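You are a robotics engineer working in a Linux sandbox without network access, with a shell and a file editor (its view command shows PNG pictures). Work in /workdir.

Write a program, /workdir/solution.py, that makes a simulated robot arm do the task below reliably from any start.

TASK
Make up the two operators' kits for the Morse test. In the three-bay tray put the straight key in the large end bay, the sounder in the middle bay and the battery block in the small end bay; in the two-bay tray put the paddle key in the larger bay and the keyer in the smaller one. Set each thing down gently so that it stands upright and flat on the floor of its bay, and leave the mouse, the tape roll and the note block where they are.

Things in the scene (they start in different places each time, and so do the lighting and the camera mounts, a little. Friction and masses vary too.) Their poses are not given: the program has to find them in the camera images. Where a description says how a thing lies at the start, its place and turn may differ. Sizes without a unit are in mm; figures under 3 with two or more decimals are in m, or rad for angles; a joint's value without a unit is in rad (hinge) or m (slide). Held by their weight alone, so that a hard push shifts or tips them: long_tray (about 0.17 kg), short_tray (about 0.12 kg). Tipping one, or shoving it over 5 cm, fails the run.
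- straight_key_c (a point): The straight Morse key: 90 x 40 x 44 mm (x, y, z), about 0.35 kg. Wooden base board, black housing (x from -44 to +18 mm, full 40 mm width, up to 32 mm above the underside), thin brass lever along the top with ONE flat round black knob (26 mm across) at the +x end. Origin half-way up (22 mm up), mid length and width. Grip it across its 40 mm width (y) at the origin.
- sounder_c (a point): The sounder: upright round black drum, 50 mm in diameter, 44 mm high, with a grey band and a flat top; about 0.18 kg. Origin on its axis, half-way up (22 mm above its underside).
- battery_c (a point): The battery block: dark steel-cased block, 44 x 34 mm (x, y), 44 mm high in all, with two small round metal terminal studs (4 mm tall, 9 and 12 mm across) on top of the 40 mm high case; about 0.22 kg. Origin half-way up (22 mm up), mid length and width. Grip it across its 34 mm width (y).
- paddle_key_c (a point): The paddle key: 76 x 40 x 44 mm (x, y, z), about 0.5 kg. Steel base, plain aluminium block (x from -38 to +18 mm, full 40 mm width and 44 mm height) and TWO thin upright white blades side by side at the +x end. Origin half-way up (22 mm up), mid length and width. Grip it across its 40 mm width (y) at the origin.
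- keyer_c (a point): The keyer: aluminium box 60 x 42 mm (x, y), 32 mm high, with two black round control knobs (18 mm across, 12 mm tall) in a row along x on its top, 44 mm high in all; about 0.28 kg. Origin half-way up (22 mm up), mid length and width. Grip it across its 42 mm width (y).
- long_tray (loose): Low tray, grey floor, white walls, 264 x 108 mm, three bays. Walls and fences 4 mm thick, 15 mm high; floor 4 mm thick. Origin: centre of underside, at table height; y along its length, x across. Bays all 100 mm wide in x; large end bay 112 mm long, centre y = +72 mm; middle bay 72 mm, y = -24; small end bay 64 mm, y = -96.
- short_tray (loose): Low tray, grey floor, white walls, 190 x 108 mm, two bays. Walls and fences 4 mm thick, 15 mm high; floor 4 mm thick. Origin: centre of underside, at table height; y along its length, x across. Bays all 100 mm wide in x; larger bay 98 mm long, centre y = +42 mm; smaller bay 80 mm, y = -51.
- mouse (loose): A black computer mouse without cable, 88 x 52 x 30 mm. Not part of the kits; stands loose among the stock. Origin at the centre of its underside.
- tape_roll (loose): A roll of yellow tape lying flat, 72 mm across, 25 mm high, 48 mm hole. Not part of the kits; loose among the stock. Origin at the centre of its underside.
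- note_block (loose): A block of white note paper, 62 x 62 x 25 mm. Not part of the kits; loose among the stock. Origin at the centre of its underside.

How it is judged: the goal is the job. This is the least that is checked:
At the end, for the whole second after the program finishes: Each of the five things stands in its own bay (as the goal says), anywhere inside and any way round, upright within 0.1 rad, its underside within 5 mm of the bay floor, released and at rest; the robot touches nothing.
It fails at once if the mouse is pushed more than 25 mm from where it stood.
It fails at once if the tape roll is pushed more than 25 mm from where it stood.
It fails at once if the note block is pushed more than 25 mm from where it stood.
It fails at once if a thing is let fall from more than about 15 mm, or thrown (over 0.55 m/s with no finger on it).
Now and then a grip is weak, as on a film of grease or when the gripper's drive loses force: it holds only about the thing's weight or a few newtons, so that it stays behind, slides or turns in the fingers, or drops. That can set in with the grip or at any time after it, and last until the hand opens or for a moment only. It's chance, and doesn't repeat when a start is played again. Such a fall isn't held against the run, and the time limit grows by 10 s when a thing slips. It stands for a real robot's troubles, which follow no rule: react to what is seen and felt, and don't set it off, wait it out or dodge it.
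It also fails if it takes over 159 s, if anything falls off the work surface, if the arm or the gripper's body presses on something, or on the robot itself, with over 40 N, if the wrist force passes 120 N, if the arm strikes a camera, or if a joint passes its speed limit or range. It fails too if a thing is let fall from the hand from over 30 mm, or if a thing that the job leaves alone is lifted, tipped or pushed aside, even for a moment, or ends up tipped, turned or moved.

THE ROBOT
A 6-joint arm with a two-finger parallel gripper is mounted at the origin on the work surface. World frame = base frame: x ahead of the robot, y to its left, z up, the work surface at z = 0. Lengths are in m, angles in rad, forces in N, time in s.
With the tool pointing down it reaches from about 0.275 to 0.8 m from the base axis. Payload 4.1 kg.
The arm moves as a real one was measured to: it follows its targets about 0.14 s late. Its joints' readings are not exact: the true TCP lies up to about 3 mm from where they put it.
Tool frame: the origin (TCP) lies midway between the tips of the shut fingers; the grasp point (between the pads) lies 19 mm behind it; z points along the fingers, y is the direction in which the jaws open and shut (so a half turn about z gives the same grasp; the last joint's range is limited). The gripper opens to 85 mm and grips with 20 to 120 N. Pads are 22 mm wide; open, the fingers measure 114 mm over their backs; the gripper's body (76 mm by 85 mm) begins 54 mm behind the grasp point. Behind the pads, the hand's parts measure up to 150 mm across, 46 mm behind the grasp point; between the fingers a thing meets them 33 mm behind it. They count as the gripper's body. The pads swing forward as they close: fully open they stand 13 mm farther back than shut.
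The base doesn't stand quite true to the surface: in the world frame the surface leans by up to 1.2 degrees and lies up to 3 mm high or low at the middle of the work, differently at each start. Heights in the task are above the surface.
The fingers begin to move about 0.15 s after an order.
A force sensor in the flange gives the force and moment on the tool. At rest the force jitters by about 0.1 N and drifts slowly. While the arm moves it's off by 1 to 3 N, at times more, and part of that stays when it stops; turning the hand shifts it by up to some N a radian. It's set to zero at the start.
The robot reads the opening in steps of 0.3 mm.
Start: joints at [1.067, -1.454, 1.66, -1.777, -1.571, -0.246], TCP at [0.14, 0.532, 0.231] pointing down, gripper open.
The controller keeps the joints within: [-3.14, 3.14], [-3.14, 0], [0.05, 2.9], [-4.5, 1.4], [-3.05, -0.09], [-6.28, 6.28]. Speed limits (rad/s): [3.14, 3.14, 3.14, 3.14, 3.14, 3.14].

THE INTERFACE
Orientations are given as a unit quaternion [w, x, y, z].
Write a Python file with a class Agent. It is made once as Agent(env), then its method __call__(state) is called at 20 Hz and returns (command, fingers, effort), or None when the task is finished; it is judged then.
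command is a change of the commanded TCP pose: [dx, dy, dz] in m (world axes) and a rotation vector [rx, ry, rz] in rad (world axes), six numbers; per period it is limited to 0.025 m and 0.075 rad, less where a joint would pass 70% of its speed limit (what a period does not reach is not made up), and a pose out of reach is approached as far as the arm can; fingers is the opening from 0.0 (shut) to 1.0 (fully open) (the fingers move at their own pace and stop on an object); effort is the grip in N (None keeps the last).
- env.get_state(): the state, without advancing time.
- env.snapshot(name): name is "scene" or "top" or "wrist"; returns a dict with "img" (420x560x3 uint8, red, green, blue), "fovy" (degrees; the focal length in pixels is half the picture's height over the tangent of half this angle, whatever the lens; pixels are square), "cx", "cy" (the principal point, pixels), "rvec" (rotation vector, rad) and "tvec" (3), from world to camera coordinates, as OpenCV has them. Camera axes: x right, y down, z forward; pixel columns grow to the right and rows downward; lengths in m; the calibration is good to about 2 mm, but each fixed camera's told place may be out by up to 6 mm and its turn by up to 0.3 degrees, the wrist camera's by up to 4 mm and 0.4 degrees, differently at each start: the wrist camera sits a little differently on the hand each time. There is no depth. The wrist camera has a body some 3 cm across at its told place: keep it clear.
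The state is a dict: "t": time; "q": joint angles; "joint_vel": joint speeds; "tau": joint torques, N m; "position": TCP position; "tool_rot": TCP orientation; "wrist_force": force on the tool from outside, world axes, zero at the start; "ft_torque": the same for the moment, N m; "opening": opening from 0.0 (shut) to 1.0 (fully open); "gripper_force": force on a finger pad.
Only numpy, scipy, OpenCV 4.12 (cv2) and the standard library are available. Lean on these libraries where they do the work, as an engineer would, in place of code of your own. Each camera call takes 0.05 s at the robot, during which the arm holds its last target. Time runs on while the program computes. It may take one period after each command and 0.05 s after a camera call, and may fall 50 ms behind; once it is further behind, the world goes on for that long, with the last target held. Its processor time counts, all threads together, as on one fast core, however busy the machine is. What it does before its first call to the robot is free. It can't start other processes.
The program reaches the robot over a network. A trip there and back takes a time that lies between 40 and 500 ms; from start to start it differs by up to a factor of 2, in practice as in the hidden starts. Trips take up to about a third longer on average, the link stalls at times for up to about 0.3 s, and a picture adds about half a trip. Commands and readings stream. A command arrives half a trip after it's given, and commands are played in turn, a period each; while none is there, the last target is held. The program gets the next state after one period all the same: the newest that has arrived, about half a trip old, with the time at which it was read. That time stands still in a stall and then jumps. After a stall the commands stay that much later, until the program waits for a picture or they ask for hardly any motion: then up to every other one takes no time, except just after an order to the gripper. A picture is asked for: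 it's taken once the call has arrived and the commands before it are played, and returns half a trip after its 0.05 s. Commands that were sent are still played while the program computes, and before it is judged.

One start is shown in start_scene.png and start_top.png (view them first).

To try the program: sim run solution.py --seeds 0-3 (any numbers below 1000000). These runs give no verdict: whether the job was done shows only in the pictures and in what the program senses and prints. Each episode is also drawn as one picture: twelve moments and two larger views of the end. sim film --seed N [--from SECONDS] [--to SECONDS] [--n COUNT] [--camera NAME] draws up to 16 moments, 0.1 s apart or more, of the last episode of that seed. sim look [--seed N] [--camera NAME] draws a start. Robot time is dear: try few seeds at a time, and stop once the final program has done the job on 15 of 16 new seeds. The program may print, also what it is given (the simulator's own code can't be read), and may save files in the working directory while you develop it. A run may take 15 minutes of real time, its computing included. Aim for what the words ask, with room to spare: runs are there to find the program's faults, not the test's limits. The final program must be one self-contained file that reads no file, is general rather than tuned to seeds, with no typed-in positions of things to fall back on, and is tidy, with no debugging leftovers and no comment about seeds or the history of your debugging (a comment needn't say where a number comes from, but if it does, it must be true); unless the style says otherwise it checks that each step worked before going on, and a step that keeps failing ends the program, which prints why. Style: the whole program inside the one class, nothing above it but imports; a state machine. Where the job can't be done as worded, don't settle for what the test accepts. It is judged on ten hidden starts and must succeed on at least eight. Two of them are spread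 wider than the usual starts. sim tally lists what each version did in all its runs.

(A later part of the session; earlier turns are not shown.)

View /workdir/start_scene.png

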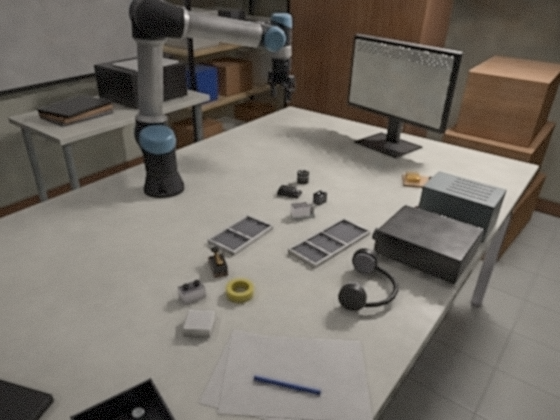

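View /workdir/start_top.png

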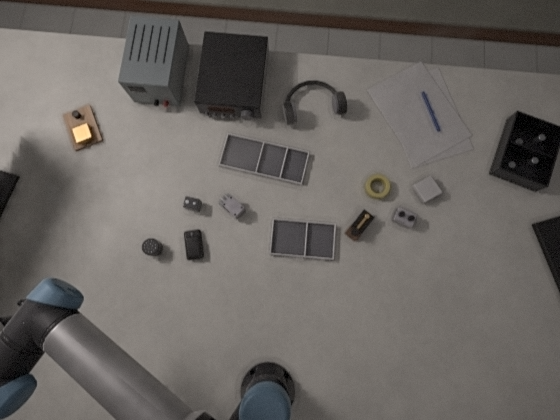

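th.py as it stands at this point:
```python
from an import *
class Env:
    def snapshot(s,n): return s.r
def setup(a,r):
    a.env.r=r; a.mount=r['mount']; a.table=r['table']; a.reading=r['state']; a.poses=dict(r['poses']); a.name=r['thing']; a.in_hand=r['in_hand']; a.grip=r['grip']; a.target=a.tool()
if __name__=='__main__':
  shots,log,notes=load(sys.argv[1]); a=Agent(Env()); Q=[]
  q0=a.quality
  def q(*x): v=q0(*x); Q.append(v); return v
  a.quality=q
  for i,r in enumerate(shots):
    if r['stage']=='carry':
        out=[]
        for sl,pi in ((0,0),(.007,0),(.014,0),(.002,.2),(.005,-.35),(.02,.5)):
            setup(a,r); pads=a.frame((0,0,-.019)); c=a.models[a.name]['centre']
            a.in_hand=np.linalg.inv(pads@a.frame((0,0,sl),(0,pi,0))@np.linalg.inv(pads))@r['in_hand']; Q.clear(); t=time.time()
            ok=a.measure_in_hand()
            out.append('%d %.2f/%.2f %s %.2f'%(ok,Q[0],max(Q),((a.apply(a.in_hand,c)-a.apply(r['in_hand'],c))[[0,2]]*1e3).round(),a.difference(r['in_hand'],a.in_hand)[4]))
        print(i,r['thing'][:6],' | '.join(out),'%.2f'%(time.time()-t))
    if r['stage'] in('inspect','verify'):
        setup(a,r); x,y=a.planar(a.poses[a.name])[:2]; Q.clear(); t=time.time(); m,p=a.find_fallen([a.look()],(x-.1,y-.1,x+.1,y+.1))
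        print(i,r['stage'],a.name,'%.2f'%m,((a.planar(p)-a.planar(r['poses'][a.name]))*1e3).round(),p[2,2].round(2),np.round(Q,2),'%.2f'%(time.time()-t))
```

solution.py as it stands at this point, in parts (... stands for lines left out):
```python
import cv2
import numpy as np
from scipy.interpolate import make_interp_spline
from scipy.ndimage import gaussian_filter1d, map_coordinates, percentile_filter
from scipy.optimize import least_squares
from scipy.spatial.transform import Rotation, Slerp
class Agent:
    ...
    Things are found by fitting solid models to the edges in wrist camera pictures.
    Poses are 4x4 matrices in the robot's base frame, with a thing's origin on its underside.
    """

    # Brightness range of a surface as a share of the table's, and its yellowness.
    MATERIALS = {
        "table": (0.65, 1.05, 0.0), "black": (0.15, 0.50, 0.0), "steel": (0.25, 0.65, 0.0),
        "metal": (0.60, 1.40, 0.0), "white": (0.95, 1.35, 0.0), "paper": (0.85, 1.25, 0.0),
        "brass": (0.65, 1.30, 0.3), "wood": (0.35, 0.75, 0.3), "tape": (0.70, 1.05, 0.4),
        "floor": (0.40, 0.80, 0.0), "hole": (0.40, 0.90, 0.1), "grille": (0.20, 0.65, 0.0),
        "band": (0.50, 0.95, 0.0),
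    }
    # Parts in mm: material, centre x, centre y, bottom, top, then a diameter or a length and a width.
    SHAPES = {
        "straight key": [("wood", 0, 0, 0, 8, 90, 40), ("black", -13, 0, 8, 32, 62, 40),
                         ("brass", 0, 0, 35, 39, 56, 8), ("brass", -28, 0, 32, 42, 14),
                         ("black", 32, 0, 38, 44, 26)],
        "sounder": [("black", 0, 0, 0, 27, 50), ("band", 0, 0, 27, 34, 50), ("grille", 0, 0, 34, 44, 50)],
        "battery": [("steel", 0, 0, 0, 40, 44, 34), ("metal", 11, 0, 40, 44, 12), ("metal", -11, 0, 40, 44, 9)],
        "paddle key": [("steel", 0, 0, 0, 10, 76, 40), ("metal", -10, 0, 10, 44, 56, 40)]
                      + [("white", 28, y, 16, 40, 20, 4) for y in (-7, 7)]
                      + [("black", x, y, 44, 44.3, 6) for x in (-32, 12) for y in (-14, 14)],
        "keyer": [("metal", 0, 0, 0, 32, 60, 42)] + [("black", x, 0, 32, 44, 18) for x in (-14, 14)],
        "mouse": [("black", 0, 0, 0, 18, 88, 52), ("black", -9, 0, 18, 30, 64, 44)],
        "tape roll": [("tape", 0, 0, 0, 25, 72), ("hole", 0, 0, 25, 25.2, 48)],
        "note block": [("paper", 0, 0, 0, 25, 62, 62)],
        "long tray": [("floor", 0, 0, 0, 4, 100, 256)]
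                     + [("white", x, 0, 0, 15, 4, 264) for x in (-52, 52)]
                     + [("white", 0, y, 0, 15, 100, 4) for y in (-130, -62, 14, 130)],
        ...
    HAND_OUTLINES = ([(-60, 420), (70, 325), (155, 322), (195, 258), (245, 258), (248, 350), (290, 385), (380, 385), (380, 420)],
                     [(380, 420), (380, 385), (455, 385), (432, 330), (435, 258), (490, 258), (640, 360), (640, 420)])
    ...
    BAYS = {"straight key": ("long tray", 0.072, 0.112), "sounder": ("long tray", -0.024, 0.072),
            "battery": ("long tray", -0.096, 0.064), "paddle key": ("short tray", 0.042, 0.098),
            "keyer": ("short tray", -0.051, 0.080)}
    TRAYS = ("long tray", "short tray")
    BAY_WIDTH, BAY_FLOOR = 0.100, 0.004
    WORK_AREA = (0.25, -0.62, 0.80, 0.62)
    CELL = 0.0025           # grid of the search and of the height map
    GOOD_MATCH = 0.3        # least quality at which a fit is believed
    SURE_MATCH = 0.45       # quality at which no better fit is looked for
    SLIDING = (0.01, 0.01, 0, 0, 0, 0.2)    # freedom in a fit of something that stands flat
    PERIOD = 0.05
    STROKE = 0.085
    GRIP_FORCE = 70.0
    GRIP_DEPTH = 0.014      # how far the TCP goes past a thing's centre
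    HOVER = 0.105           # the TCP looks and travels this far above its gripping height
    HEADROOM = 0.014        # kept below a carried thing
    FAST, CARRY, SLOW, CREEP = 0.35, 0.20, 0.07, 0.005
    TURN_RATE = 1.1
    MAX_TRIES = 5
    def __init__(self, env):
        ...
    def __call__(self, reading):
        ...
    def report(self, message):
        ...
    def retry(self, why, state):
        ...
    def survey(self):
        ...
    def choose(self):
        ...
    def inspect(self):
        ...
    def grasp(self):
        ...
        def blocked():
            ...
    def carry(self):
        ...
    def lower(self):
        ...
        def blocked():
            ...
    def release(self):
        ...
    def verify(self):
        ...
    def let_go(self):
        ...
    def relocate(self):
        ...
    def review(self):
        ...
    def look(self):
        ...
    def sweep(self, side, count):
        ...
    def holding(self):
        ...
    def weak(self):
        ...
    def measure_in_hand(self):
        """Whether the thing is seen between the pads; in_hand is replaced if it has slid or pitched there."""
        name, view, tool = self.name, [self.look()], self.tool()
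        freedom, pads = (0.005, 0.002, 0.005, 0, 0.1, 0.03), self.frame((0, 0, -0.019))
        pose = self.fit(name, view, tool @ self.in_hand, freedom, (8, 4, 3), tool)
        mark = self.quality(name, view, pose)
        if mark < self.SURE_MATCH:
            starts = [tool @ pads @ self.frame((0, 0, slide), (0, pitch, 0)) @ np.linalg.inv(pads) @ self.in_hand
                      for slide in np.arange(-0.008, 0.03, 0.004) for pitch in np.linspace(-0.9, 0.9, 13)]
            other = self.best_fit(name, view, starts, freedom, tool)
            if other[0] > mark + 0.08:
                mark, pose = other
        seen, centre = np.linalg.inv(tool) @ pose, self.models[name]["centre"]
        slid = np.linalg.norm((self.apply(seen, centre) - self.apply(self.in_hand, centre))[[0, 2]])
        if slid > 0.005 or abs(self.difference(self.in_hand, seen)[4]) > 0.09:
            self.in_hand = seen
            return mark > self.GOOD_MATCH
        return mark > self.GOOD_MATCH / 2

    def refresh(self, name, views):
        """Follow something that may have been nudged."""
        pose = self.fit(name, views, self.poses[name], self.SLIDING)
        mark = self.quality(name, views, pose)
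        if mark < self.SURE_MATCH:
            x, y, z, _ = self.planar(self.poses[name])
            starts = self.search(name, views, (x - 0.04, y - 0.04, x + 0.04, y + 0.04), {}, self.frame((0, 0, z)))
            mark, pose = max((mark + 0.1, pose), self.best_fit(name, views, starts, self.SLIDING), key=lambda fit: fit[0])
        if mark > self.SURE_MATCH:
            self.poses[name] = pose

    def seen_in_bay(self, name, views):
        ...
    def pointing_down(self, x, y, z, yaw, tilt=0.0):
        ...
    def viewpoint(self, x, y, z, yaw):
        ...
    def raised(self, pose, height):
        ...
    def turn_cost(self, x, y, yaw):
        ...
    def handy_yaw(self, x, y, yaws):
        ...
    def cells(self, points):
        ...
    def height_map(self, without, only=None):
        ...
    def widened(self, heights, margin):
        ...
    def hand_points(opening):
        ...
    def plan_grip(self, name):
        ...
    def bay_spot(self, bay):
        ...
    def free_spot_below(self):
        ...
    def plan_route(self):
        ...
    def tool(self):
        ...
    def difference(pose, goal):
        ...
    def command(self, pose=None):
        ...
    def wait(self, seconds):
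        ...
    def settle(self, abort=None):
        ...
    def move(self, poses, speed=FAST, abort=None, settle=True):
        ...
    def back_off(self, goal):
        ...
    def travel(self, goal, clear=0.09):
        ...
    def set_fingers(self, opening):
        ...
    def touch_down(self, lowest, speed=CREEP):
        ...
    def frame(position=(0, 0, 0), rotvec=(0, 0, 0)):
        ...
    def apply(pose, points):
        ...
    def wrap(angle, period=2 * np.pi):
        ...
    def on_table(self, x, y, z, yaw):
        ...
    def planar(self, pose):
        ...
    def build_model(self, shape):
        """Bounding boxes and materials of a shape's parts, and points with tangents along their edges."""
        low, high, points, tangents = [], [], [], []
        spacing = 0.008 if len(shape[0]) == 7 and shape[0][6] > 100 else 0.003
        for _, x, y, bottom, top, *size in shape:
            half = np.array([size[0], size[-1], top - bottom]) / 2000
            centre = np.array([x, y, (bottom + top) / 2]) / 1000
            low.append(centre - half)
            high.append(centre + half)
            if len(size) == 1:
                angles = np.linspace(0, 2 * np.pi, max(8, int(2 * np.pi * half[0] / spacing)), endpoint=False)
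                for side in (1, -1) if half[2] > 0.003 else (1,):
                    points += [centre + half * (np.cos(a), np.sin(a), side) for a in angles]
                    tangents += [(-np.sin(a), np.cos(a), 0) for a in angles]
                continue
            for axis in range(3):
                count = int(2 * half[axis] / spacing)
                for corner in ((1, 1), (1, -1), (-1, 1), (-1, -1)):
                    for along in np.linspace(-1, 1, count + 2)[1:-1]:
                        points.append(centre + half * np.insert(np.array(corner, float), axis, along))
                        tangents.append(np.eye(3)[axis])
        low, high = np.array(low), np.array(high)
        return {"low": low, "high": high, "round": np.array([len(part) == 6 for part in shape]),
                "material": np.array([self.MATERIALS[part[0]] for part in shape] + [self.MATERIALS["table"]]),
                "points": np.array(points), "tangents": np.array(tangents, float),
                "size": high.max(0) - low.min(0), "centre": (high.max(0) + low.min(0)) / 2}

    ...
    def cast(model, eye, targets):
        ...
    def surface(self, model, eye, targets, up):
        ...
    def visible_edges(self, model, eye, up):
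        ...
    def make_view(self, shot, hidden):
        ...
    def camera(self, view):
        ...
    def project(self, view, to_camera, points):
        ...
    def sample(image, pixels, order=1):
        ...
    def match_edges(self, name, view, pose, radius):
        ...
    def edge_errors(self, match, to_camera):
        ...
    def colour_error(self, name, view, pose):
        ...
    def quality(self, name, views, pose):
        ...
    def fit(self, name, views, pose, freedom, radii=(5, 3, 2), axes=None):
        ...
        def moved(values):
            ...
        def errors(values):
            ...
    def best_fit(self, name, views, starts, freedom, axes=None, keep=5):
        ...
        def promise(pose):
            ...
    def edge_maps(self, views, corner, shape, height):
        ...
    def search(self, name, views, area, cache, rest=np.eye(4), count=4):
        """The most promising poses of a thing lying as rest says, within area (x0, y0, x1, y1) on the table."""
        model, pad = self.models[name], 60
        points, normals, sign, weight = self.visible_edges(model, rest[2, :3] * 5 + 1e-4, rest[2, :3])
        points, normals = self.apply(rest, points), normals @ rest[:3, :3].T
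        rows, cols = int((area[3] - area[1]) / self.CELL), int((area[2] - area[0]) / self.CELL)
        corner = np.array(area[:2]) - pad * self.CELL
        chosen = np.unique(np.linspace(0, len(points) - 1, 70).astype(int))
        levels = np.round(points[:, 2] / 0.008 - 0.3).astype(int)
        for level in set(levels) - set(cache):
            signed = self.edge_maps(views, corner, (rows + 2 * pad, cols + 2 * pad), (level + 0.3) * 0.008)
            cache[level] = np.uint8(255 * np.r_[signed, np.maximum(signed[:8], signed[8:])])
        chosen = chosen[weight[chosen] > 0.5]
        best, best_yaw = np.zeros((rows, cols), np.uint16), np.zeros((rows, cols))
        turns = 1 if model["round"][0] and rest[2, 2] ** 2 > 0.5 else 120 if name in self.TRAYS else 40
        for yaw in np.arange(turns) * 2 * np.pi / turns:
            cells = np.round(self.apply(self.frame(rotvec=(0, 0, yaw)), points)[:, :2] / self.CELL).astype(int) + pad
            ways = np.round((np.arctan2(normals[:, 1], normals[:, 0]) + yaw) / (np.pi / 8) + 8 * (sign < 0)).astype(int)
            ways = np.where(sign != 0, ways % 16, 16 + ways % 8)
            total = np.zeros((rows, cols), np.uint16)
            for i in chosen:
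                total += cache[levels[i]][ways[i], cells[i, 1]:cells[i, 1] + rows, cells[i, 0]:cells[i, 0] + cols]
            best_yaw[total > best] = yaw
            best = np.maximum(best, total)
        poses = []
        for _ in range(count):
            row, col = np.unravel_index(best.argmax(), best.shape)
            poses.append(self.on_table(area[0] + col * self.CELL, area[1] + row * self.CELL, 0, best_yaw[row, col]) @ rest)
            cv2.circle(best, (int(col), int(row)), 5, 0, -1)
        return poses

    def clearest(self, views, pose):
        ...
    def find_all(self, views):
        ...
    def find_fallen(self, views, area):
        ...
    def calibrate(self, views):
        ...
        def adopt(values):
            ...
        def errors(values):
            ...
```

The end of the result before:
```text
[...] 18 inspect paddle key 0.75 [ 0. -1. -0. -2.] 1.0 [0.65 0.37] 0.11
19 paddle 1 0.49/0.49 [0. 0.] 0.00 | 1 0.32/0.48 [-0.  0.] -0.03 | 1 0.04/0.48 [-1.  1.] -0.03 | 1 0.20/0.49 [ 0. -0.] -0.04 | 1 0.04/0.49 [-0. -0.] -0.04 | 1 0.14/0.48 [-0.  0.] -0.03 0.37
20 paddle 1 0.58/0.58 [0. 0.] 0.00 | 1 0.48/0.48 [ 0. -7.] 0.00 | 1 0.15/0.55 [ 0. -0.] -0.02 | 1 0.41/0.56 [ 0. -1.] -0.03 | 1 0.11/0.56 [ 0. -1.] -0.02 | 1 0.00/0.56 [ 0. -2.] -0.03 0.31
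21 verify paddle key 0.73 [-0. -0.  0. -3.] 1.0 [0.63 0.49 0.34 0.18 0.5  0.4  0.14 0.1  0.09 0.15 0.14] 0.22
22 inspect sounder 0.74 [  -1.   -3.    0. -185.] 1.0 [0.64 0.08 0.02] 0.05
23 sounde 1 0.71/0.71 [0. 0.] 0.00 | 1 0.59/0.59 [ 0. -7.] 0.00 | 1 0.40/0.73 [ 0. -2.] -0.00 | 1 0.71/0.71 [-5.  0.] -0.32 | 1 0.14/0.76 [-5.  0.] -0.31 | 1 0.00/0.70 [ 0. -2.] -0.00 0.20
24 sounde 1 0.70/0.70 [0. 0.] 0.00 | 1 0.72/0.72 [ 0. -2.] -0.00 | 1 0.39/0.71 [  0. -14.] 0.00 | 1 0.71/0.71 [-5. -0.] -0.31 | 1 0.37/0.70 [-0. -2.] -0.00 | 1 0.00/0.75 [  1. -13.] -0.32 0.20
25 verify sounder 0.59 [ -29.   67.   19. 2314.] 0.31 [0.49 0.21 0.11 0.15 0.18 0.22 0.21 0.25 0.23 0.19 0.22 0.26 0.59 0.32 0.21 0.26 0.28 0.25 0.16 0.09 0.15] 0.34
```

```bash
cd /workdir; cat > z.py <<'E'
from th import *
shots,log,notes=load(0); a=Agent(Env()); ims=[]
for i,z in ((24,.044),(22,.044),(16,.044),(16,.032),(14,.044),(14,.032),(19,.044),(18,.04),(7,.04)):
    r=shots[i]; setup(a,r); v=a.look()
    p=a.tool()@r['in_hand'] if r['stage']=='carry' else r['poses'][a.name]
    p=a.fit(a.name,[v],p,(.005,.005,.003 if r['stage']=='carry' else 0,0,0,.03 if i<22 else 0),(8,4,3))
    tc=a.camera(v)@p; s=.0002;n=520
    H=v['K']@np.c_[tc[:3,0]*s,-tc[:3,1]*s,a.apply(tc,[-n/2*s,n/2*s,z])]
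    im=cv2.convertScaleAbs(cv2.warpPerspective(r['img'][...,::-1],H,(n,n),flags=cv2.WARP_INVERSE_MAP|cv2.INTER_CUBIC),alpha=1.7)
    for x in range(10,n,50):
        for y in range(10,n,50): cv2.circle(im,(x,y),2 if (x,y)==(260,260) else 1,(0,0,255),-1)
    ims.append(im)
    if i in(22,24):
        g=cv2.GaussianBlur(im.mean(2),(0,0),4)-cv2.GaussianBlur(im.mean(2),(0,0),14); m=(g==cv2.dilate(g,np.ones((25,25))))&(g>12); P=(np.argwhere(m)[:,::-1]-260)*.2; P=P[np.hypot(*P.T)<21]; P-=P.mean(0)
        print(sorted((round(np.hypot(*q)),int(np.degrees(np.arctan2(-q[1],q[0]))),round(float(np.hypot(*q)),1)) for q in P))
cv2.imwrite('m.png',np.vstack([np.hstack(ims[i:i+3]) for i in (0,3,6)]))
E
python3 z.py
```

View /workdir/m.png

```text
[(8, -133, 8.3), (8, -74, 8.2), (8, -11, 8.0), (8, 49, 8.4), (8, 105, 8.0), (8, 166, 8.4), (16, -42, 16.3), (16, 18, 16.5), (16, 137, 16.2), (17, -162, 17.1), (17, -132, 16.7), (17, -101, 17.0), (17, -73, 16.8), (17, -12, 16.6), (17, 46, 17.0), (17, 75, 16.7), (17, 106, 16.6), (17, 167, 16.5)]
[(8, -131, 8.0), (8, -71, 8.0), (8, -11, 8.1), (8, 48, 8.0), (8, 108, 8.0), (8, 168, 7.9), (16, -162, 16.3), (16, -131, 16.1), (16, -101, 16.1), (16, -71, 16.1), (16, -41, 16.1), (16, -11, 16.2), (16, 18, 16.0), (16, 48, 16.1), (16, 78, 15.9), (16, 109, 16.3), (16, 138, 16.2), (16, 168, 16.0)]
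```

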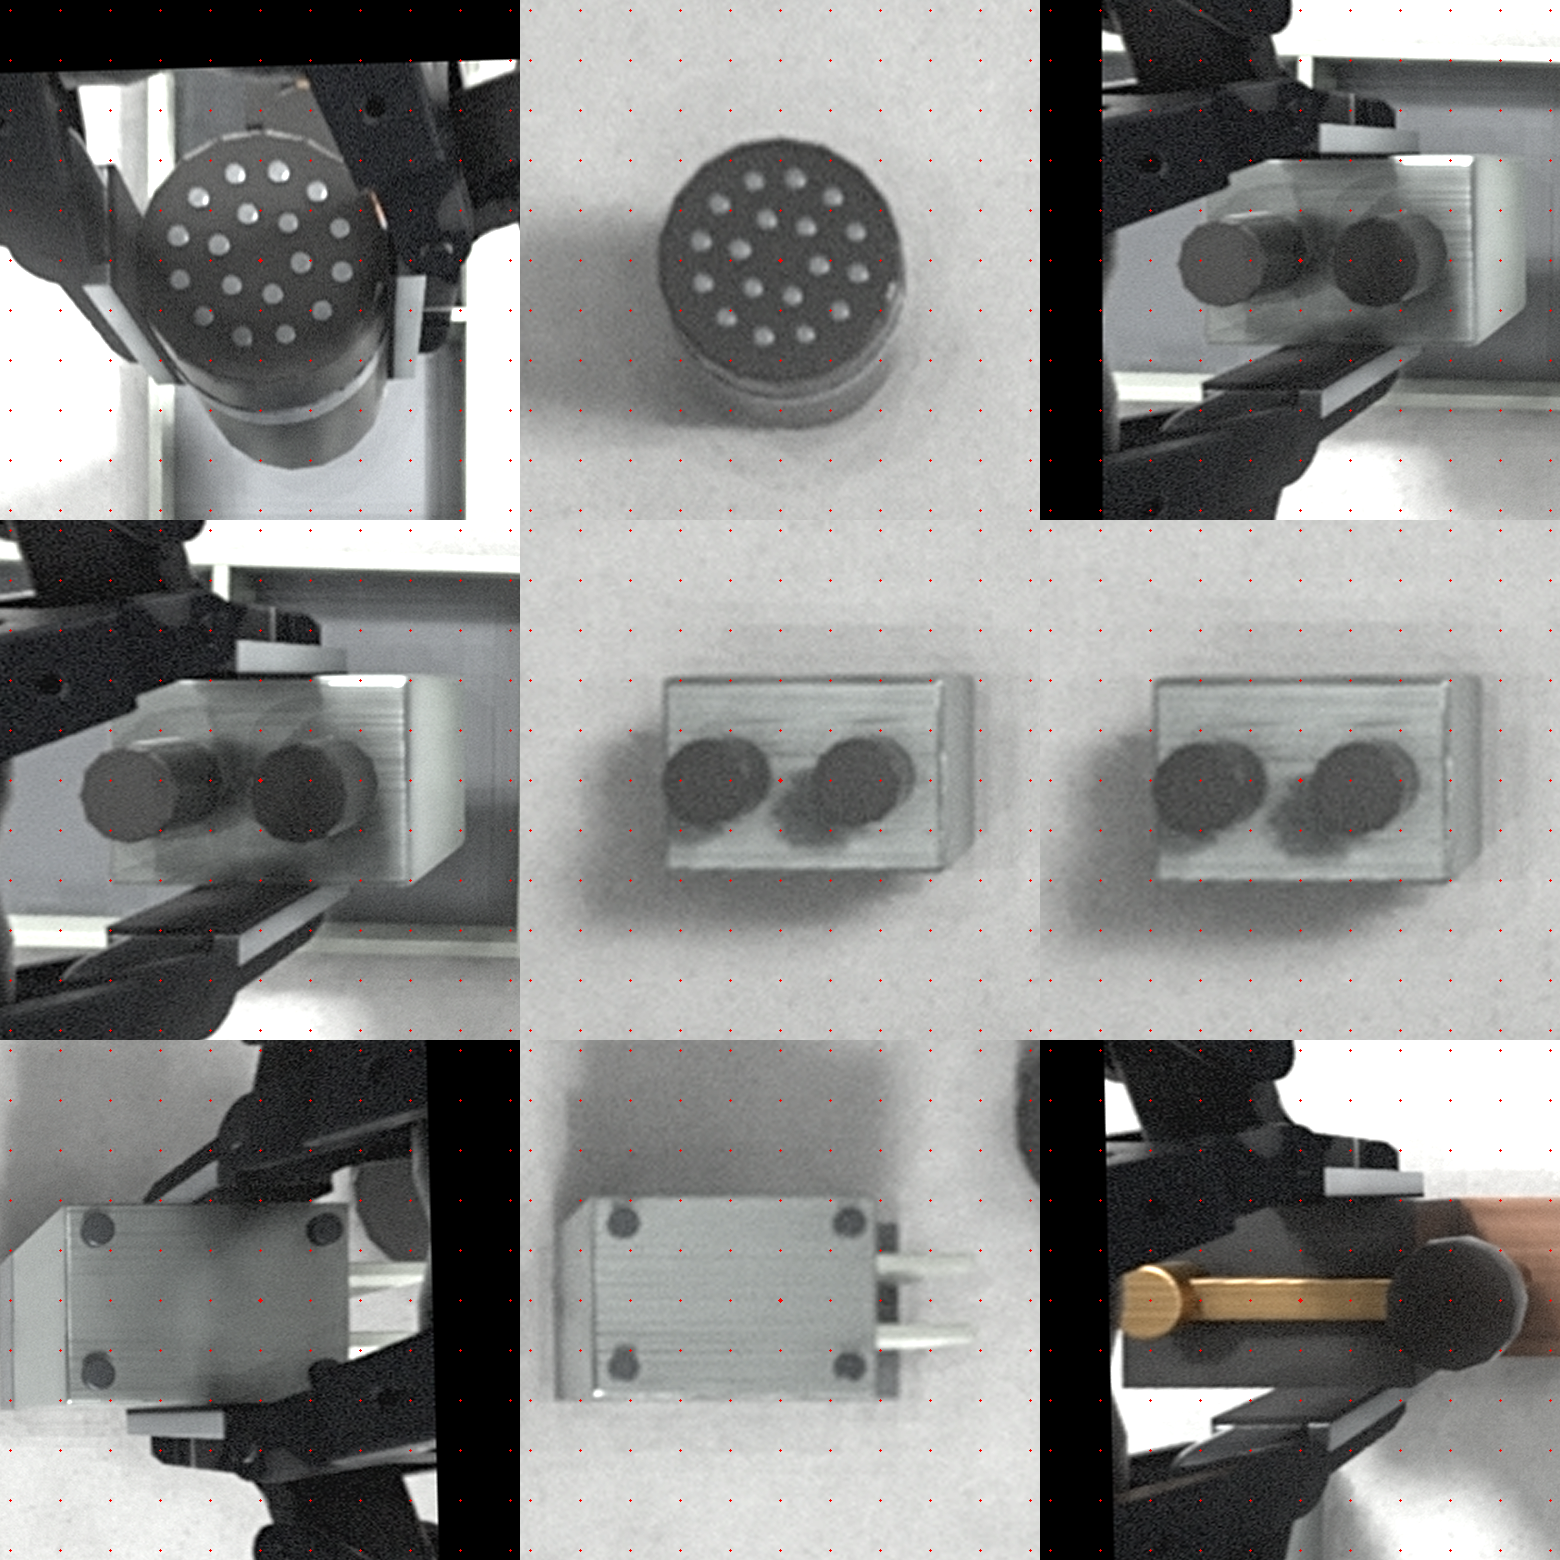

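```bash
cd /workdir; python3 - <<'E'
s=open('solution.py').read()
def rep(a,b):
    global s
    assert s.count(a)==1,(a,s.count(a)); s=s.replace(a,b)
rep('''("grille", 0, 0, 34, 44, 50)],''','''("black", 0, 0, 34, 44, 50)]
                   + [("metal", r * np.cos(a), r * np.sin(a), 44, 44.3, 4)
                      for r, count in ((8, 6), (16, 12)) for a in np.arange(count) * 2 * np.pi / count],''')
rep(''' "grille": (0.20, 0.65, 0.0),
        "band"''',''' "band"''')
rep('for x in (-14, 14)],','for x in (-15, 15)],')
rep('"metal": (0.60, 1.40','"metal": (0.50, 1.50')
rep('max(8, int(2','max(5, int(2')
rep('for y in (-7, 7)]','for y in (-7, 7)]'); rep('16, 40, 20, 4)','16, 40, 20, 3)')
rep('1 if model["round"][0] and rest[2, 2] ** 2 > 0.5 else 120','120')
rep('''        if mark < self.SURE_MATCH:
            starts = [tool @ pads @ self.frame((0, 0, slide), (0, pitch, 0)) @ np.linalg.inv(pads) @ self.in_hand
                      for slide in np.arange(-0.008, 0.03, 0.004) for pitch in np.linspace(-0.9, 0.9, 13)]
            other = self.best_fit(name, view, starts, freedom, tool)
            if other[0] > mark + 0.08:
                mark, pose = other
''','''        starts = [tool @ pads @ self.frame((0, 0, slide), (0, pitch, 0)) @ np.linalg.inv(pads) @ self.in_hand
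                  for slide in np.arange(-0.008, 0.03, 0.004) for pitch in np.linspace(-0.9, 0.9, 13)]
        other = self.best_fit(name, view, starts, freedom, tool)
        if other[0] > mark + 0.04:
            mark, pose = other
''')
rep('''        if slid > 0.005 or abs(self.difference(self.in_hand, seen)[4]) > 0.09:''','''        self.seen = seen, mark
        if slid > 0.005 or abs(self.difference(self.in_hand, seen)[4]) > 0.09:''')
open('solution.py','w').write(s)
t=open('th.py').read()
t=t.replace("ok=a.measure_in_hand()","ok=a.measure_in_hand(); a.in_hand=a.seen[0]").replace("a.grip=r['grip'];","a.grip=r['grip']; fix(a);")
t=t.replace("def setup","""def fix(a):
    if a.name=='sounder' and sys.argv[1]=='0' and a.in_hand is not None: a.in_hand=a.in_hand@a.frame(rotvec=(0,0,-.2))
def setup""").replace("setup(a,r); pads","setup(a,r); r=dict(r); h0=a.in_hand; pads").replace("@r['in_hand']; Q","@h0; Q").replace("a.apply(r['in_hand'],c)","a.apply(h0,c)").replace("a.difference(r['in_hand'],","a.difference(h0,")
open('th.py','w').write(t)
E
python3 th.py 0; python3 tv.py s0 s1 s2 s3 s4 | grep times
```

```text
6 inspect straight key 0.78 [-1. -2. -0. -6.] 1.0 [0.68 0.26 0.15] 0.12
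7 straig 1 0.60/0.60 [ 0. -0.] -0.01 | 1 0.57/0.60 [ 0. -3.] -0.01 | 1 0.52/0.60 [ 1. -3.] -0.06 | 1 0.51/0.60 [-0. -1.] -0.03 | 1 0.22/0.60 [ 0. -3.] -0.06 | 1 0.15/0.58 [ 1. -3.] -0.05 0.28
8 straig 1 0.56/0.56 [0. 1.] 0.01 | 1 0.48/0.56 [0. 1.] 0.00 | 1 0.38/0.55 [0. 1.] 0.01 | 1 0.44/0.56 [0. 0.] -0.01 | 1 0.23/0.54 [0. 0.] -0.01 | 1 0.06/0.56 [0. 1.] -0.00 0.29
9 verify straight key 0.60 [-0. -1.  2.  5.] 1.0 [ 0.5   0.04 -0.18  0.04  0.12  0.01  0.11  0.08  0.01  0.08  0.15] 0.26
10 inspect battery 0.97 [ 0. -1.  0.  3.] 1.0 [0.87 0.19 0.23] 0.07
11 batter 1 0.80/0.80 [-0. -2.] -0.02 | 1 0.79/0.80 [-1. -1.] 0.00 | 1 0.00/0.80 [-0. -2.] -0.01 | 1 0.47/0.80 [-0. -2.] -0.01 | 1 0.56/0.79 [ 0. -3.] -0.03 | 1 0.00/0.81 [-0. -3.] -0.02 0.18
12 batter 1 0.59/0.59 [-1. -1.] -0.01 | 1 0.58/0.58 [-0. -2.] -0.01 | 1 0.00/0.58 [-1. -2.] -0.01 | 1 0.41/0.58 [-0. -2.] -0.01 | 1 0.35/0.58 [-1. -1.] -0.01 | 1 -0.13/0.59 [-1. -1.] -0.00 0.17
13 verify battery 0.70 [-0. -1.  2. -4.] 1.0 [0.6  0.3  0.32] 0.06
14 inspect keyer 0.73 [ 1. -3.  0. 10.] 1.0 [0.63 0.28 0.14] 0.09
15 keyer 1 0.50/0.50 [ 1. -2.] 0.00 | 1 0.45/0.50 [-0. -2.] -0.05 | 1 0.26/0.50 [ 0. -2.] -0.04 | 1 0.44/0.50 [ 1. -2.] 0.00 | 1 0.30/0.44 [-1. -1.] -0.08 | 1 0.26/0.51 [ 1. -1.] -0.00 0.19
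16 keyer 1 0.45/0.45 [ 1. -2.] -0.01 | 1 0.28/0.37 [-1. -1.] -0.08 | 1 0.21/0.39 [ 0. -3.] -0.06 | 1 0.36/0.43 [ 1. -2.] 0.01 | 1 0.17/0.35 [-1. -2.] -0.10 | 1 0.24/0.44 [ 1. -2.] -0.01 0.18
17 verify keyer 0.78 [  -0.   -1.    2. 3163.] 1.0 [0.68 0.23 0.3 ] 0.08
18 inspect paddle key 0.74 [ 0. -1. -0. -4.] 1.0 [0.64 0.35] 0.08
19 paddle 1 0.61/0.62 [-0. -0.] -0.02 | 1 0.49/0.62 [-0.  1.] -0.02 | 1 0.18/0.63 [-1.  1.] -0.02 | 1 0.15/0.63 [-1.  1.] -0.03 | 1 0.14/0.63 [ 1. -3.] -0.05 | 1 0.00/0.62 [-0.  1.] -0.03 0.32
20 paddle 1 0.61/0.62 [ 1. -3.] -0.03 | 1 0.55/0.61 [ 0. -1.] -0.02 | 1 0.22/0.62 [ 1. -4.] -0.03 | 1 0.48/0.62 [ 1. -2.] -0.03 | 1 0.17/0.61 [ 1. -3.] -0.03 | 1 0.00/0.62 [ 1. -2.] -0.03 0.33
21 verify paddle key 0.70 [-0. -0.  0.  1.] 1.0 [0.6  0.47 0.16 0.21 0.4  0.35 0.26 0.17 0.27 0.23 0.28] 0.38
22 inspect sounder 0.84 [  -1.   -2.   -0. -200.] 1.0 [ 0.74  0.08 -0.01] 0.12
23 sounde 1 0.40/0.70 [ 2. -6.] -0.03 | 1 0.61/0.70 [ 2. -6.] -0.03 | 1 0.27/0.70 [ 2. -7.] -0.03 | 1 0.35/0.70 [ 2. -6.] -0.03 | 1 0.06/0.70 [ 2. -6.] -0.03 | 1 0.03/0.70 [ 2. -6.] -0.03 0.57
24 sounde 1 0.75/0.75 [ 2. -5.] -0.02 | 1 0.23/0.75 [ 2. -6.] -0.02 | 1 0.26/0.75 [ 2. -6.] -0.02 | 1 0.30/0.75 [ 2. -6.] -0.02 | 1 0.15/0.75 [ 2. -6.] -0.03 | 1 -0.02/0.75 [ 2. -6.] -0.03 0.80
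25 verify sounder 0.74 [   0.   -1.    5. 1881.] 1.0 [ 0.64  0.08  0.15  0.07  0.11  0.17  0.15 -0.03 -0.03  0.01  0.07] 0.49
s0 times 0.09 1.94 1.00 [ 1.6  1.9  2.9 -2.2 -1.9 27.7] [ 0.   0.  -3.3 16.3 -3.7  0. ] res 0.31 {'long t': 0.81, 'short ': 0.8, 'note b': 0.73, 'batter': 0.75, 'sounde': 0.76, 'paddle': 0.67, 'keyer': 0.65, 'straig': 0.67, 'tape r': 0.66, 'mouse': 0.52}
s1 times 0.09 1.90 1.04 [ 0.  -0.2  2.1 -2.5 -3.5 22.6] [  0.2   0.1 -16.9   7.4 -27.4   0. ] res 0.337 {'note b': 0.89, 'batter': 0.88, 'sounde': 0.81, 'short ': 0.78, 'long t': 0.78, 'paddle': 0.79, 'straig': 0.76, 'keyer': 0.74, 'tape r': 0.68, 'mouse': 0.51}
s2 times 0.09 1.77 0.83 [ 1.1 -0.8  1.6 -2.  -3.9 19. ] [ 0.   0.  -0.4 -4.1  4.2  0. ] res 0.314 {'long t': 0.88, 'short ': 0.81, 'batter': 0.84, 'note b': 0.68, 'sounde': 0.74, 'paddle': 0.71, 'tape r': 0.62, 'straig': 0.65, 'mouse': 0.64}
s3 times 0.09 1.80 1.02 [ 0.9 -1.   1.7  3.2 -1.1 26.1] [ 0.  -0.  -3.  18.6  1.1  0. ] res 0.327 {'short ': 0.86, 'note b': 0.85, 'sounde': 0.82, 'batter': 0.83, 'long t': 0.79, 'paddle': 0.77, 'straig': 0.76, 'keyer': 0.7, 'mouse': 0.55, 'tape r': 0.65}
s4 times 0.09 1.88 1.71 [ 0.6  1.8 -0.7 -0.4 -1.4 21.2] [ 0.  -0.   6.6 10.3 10.7  0. ] res 0.329 {'batter': 0.88, 'sounde': 0.85, 'short ': 0.82, 'long t': 0.8, 'note b': 0.81, 'mouse': 0.64, 'paddle': 0.7, 'straig': 0.69, 'keyer': 0.65, 'tape r': 0.61}
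```

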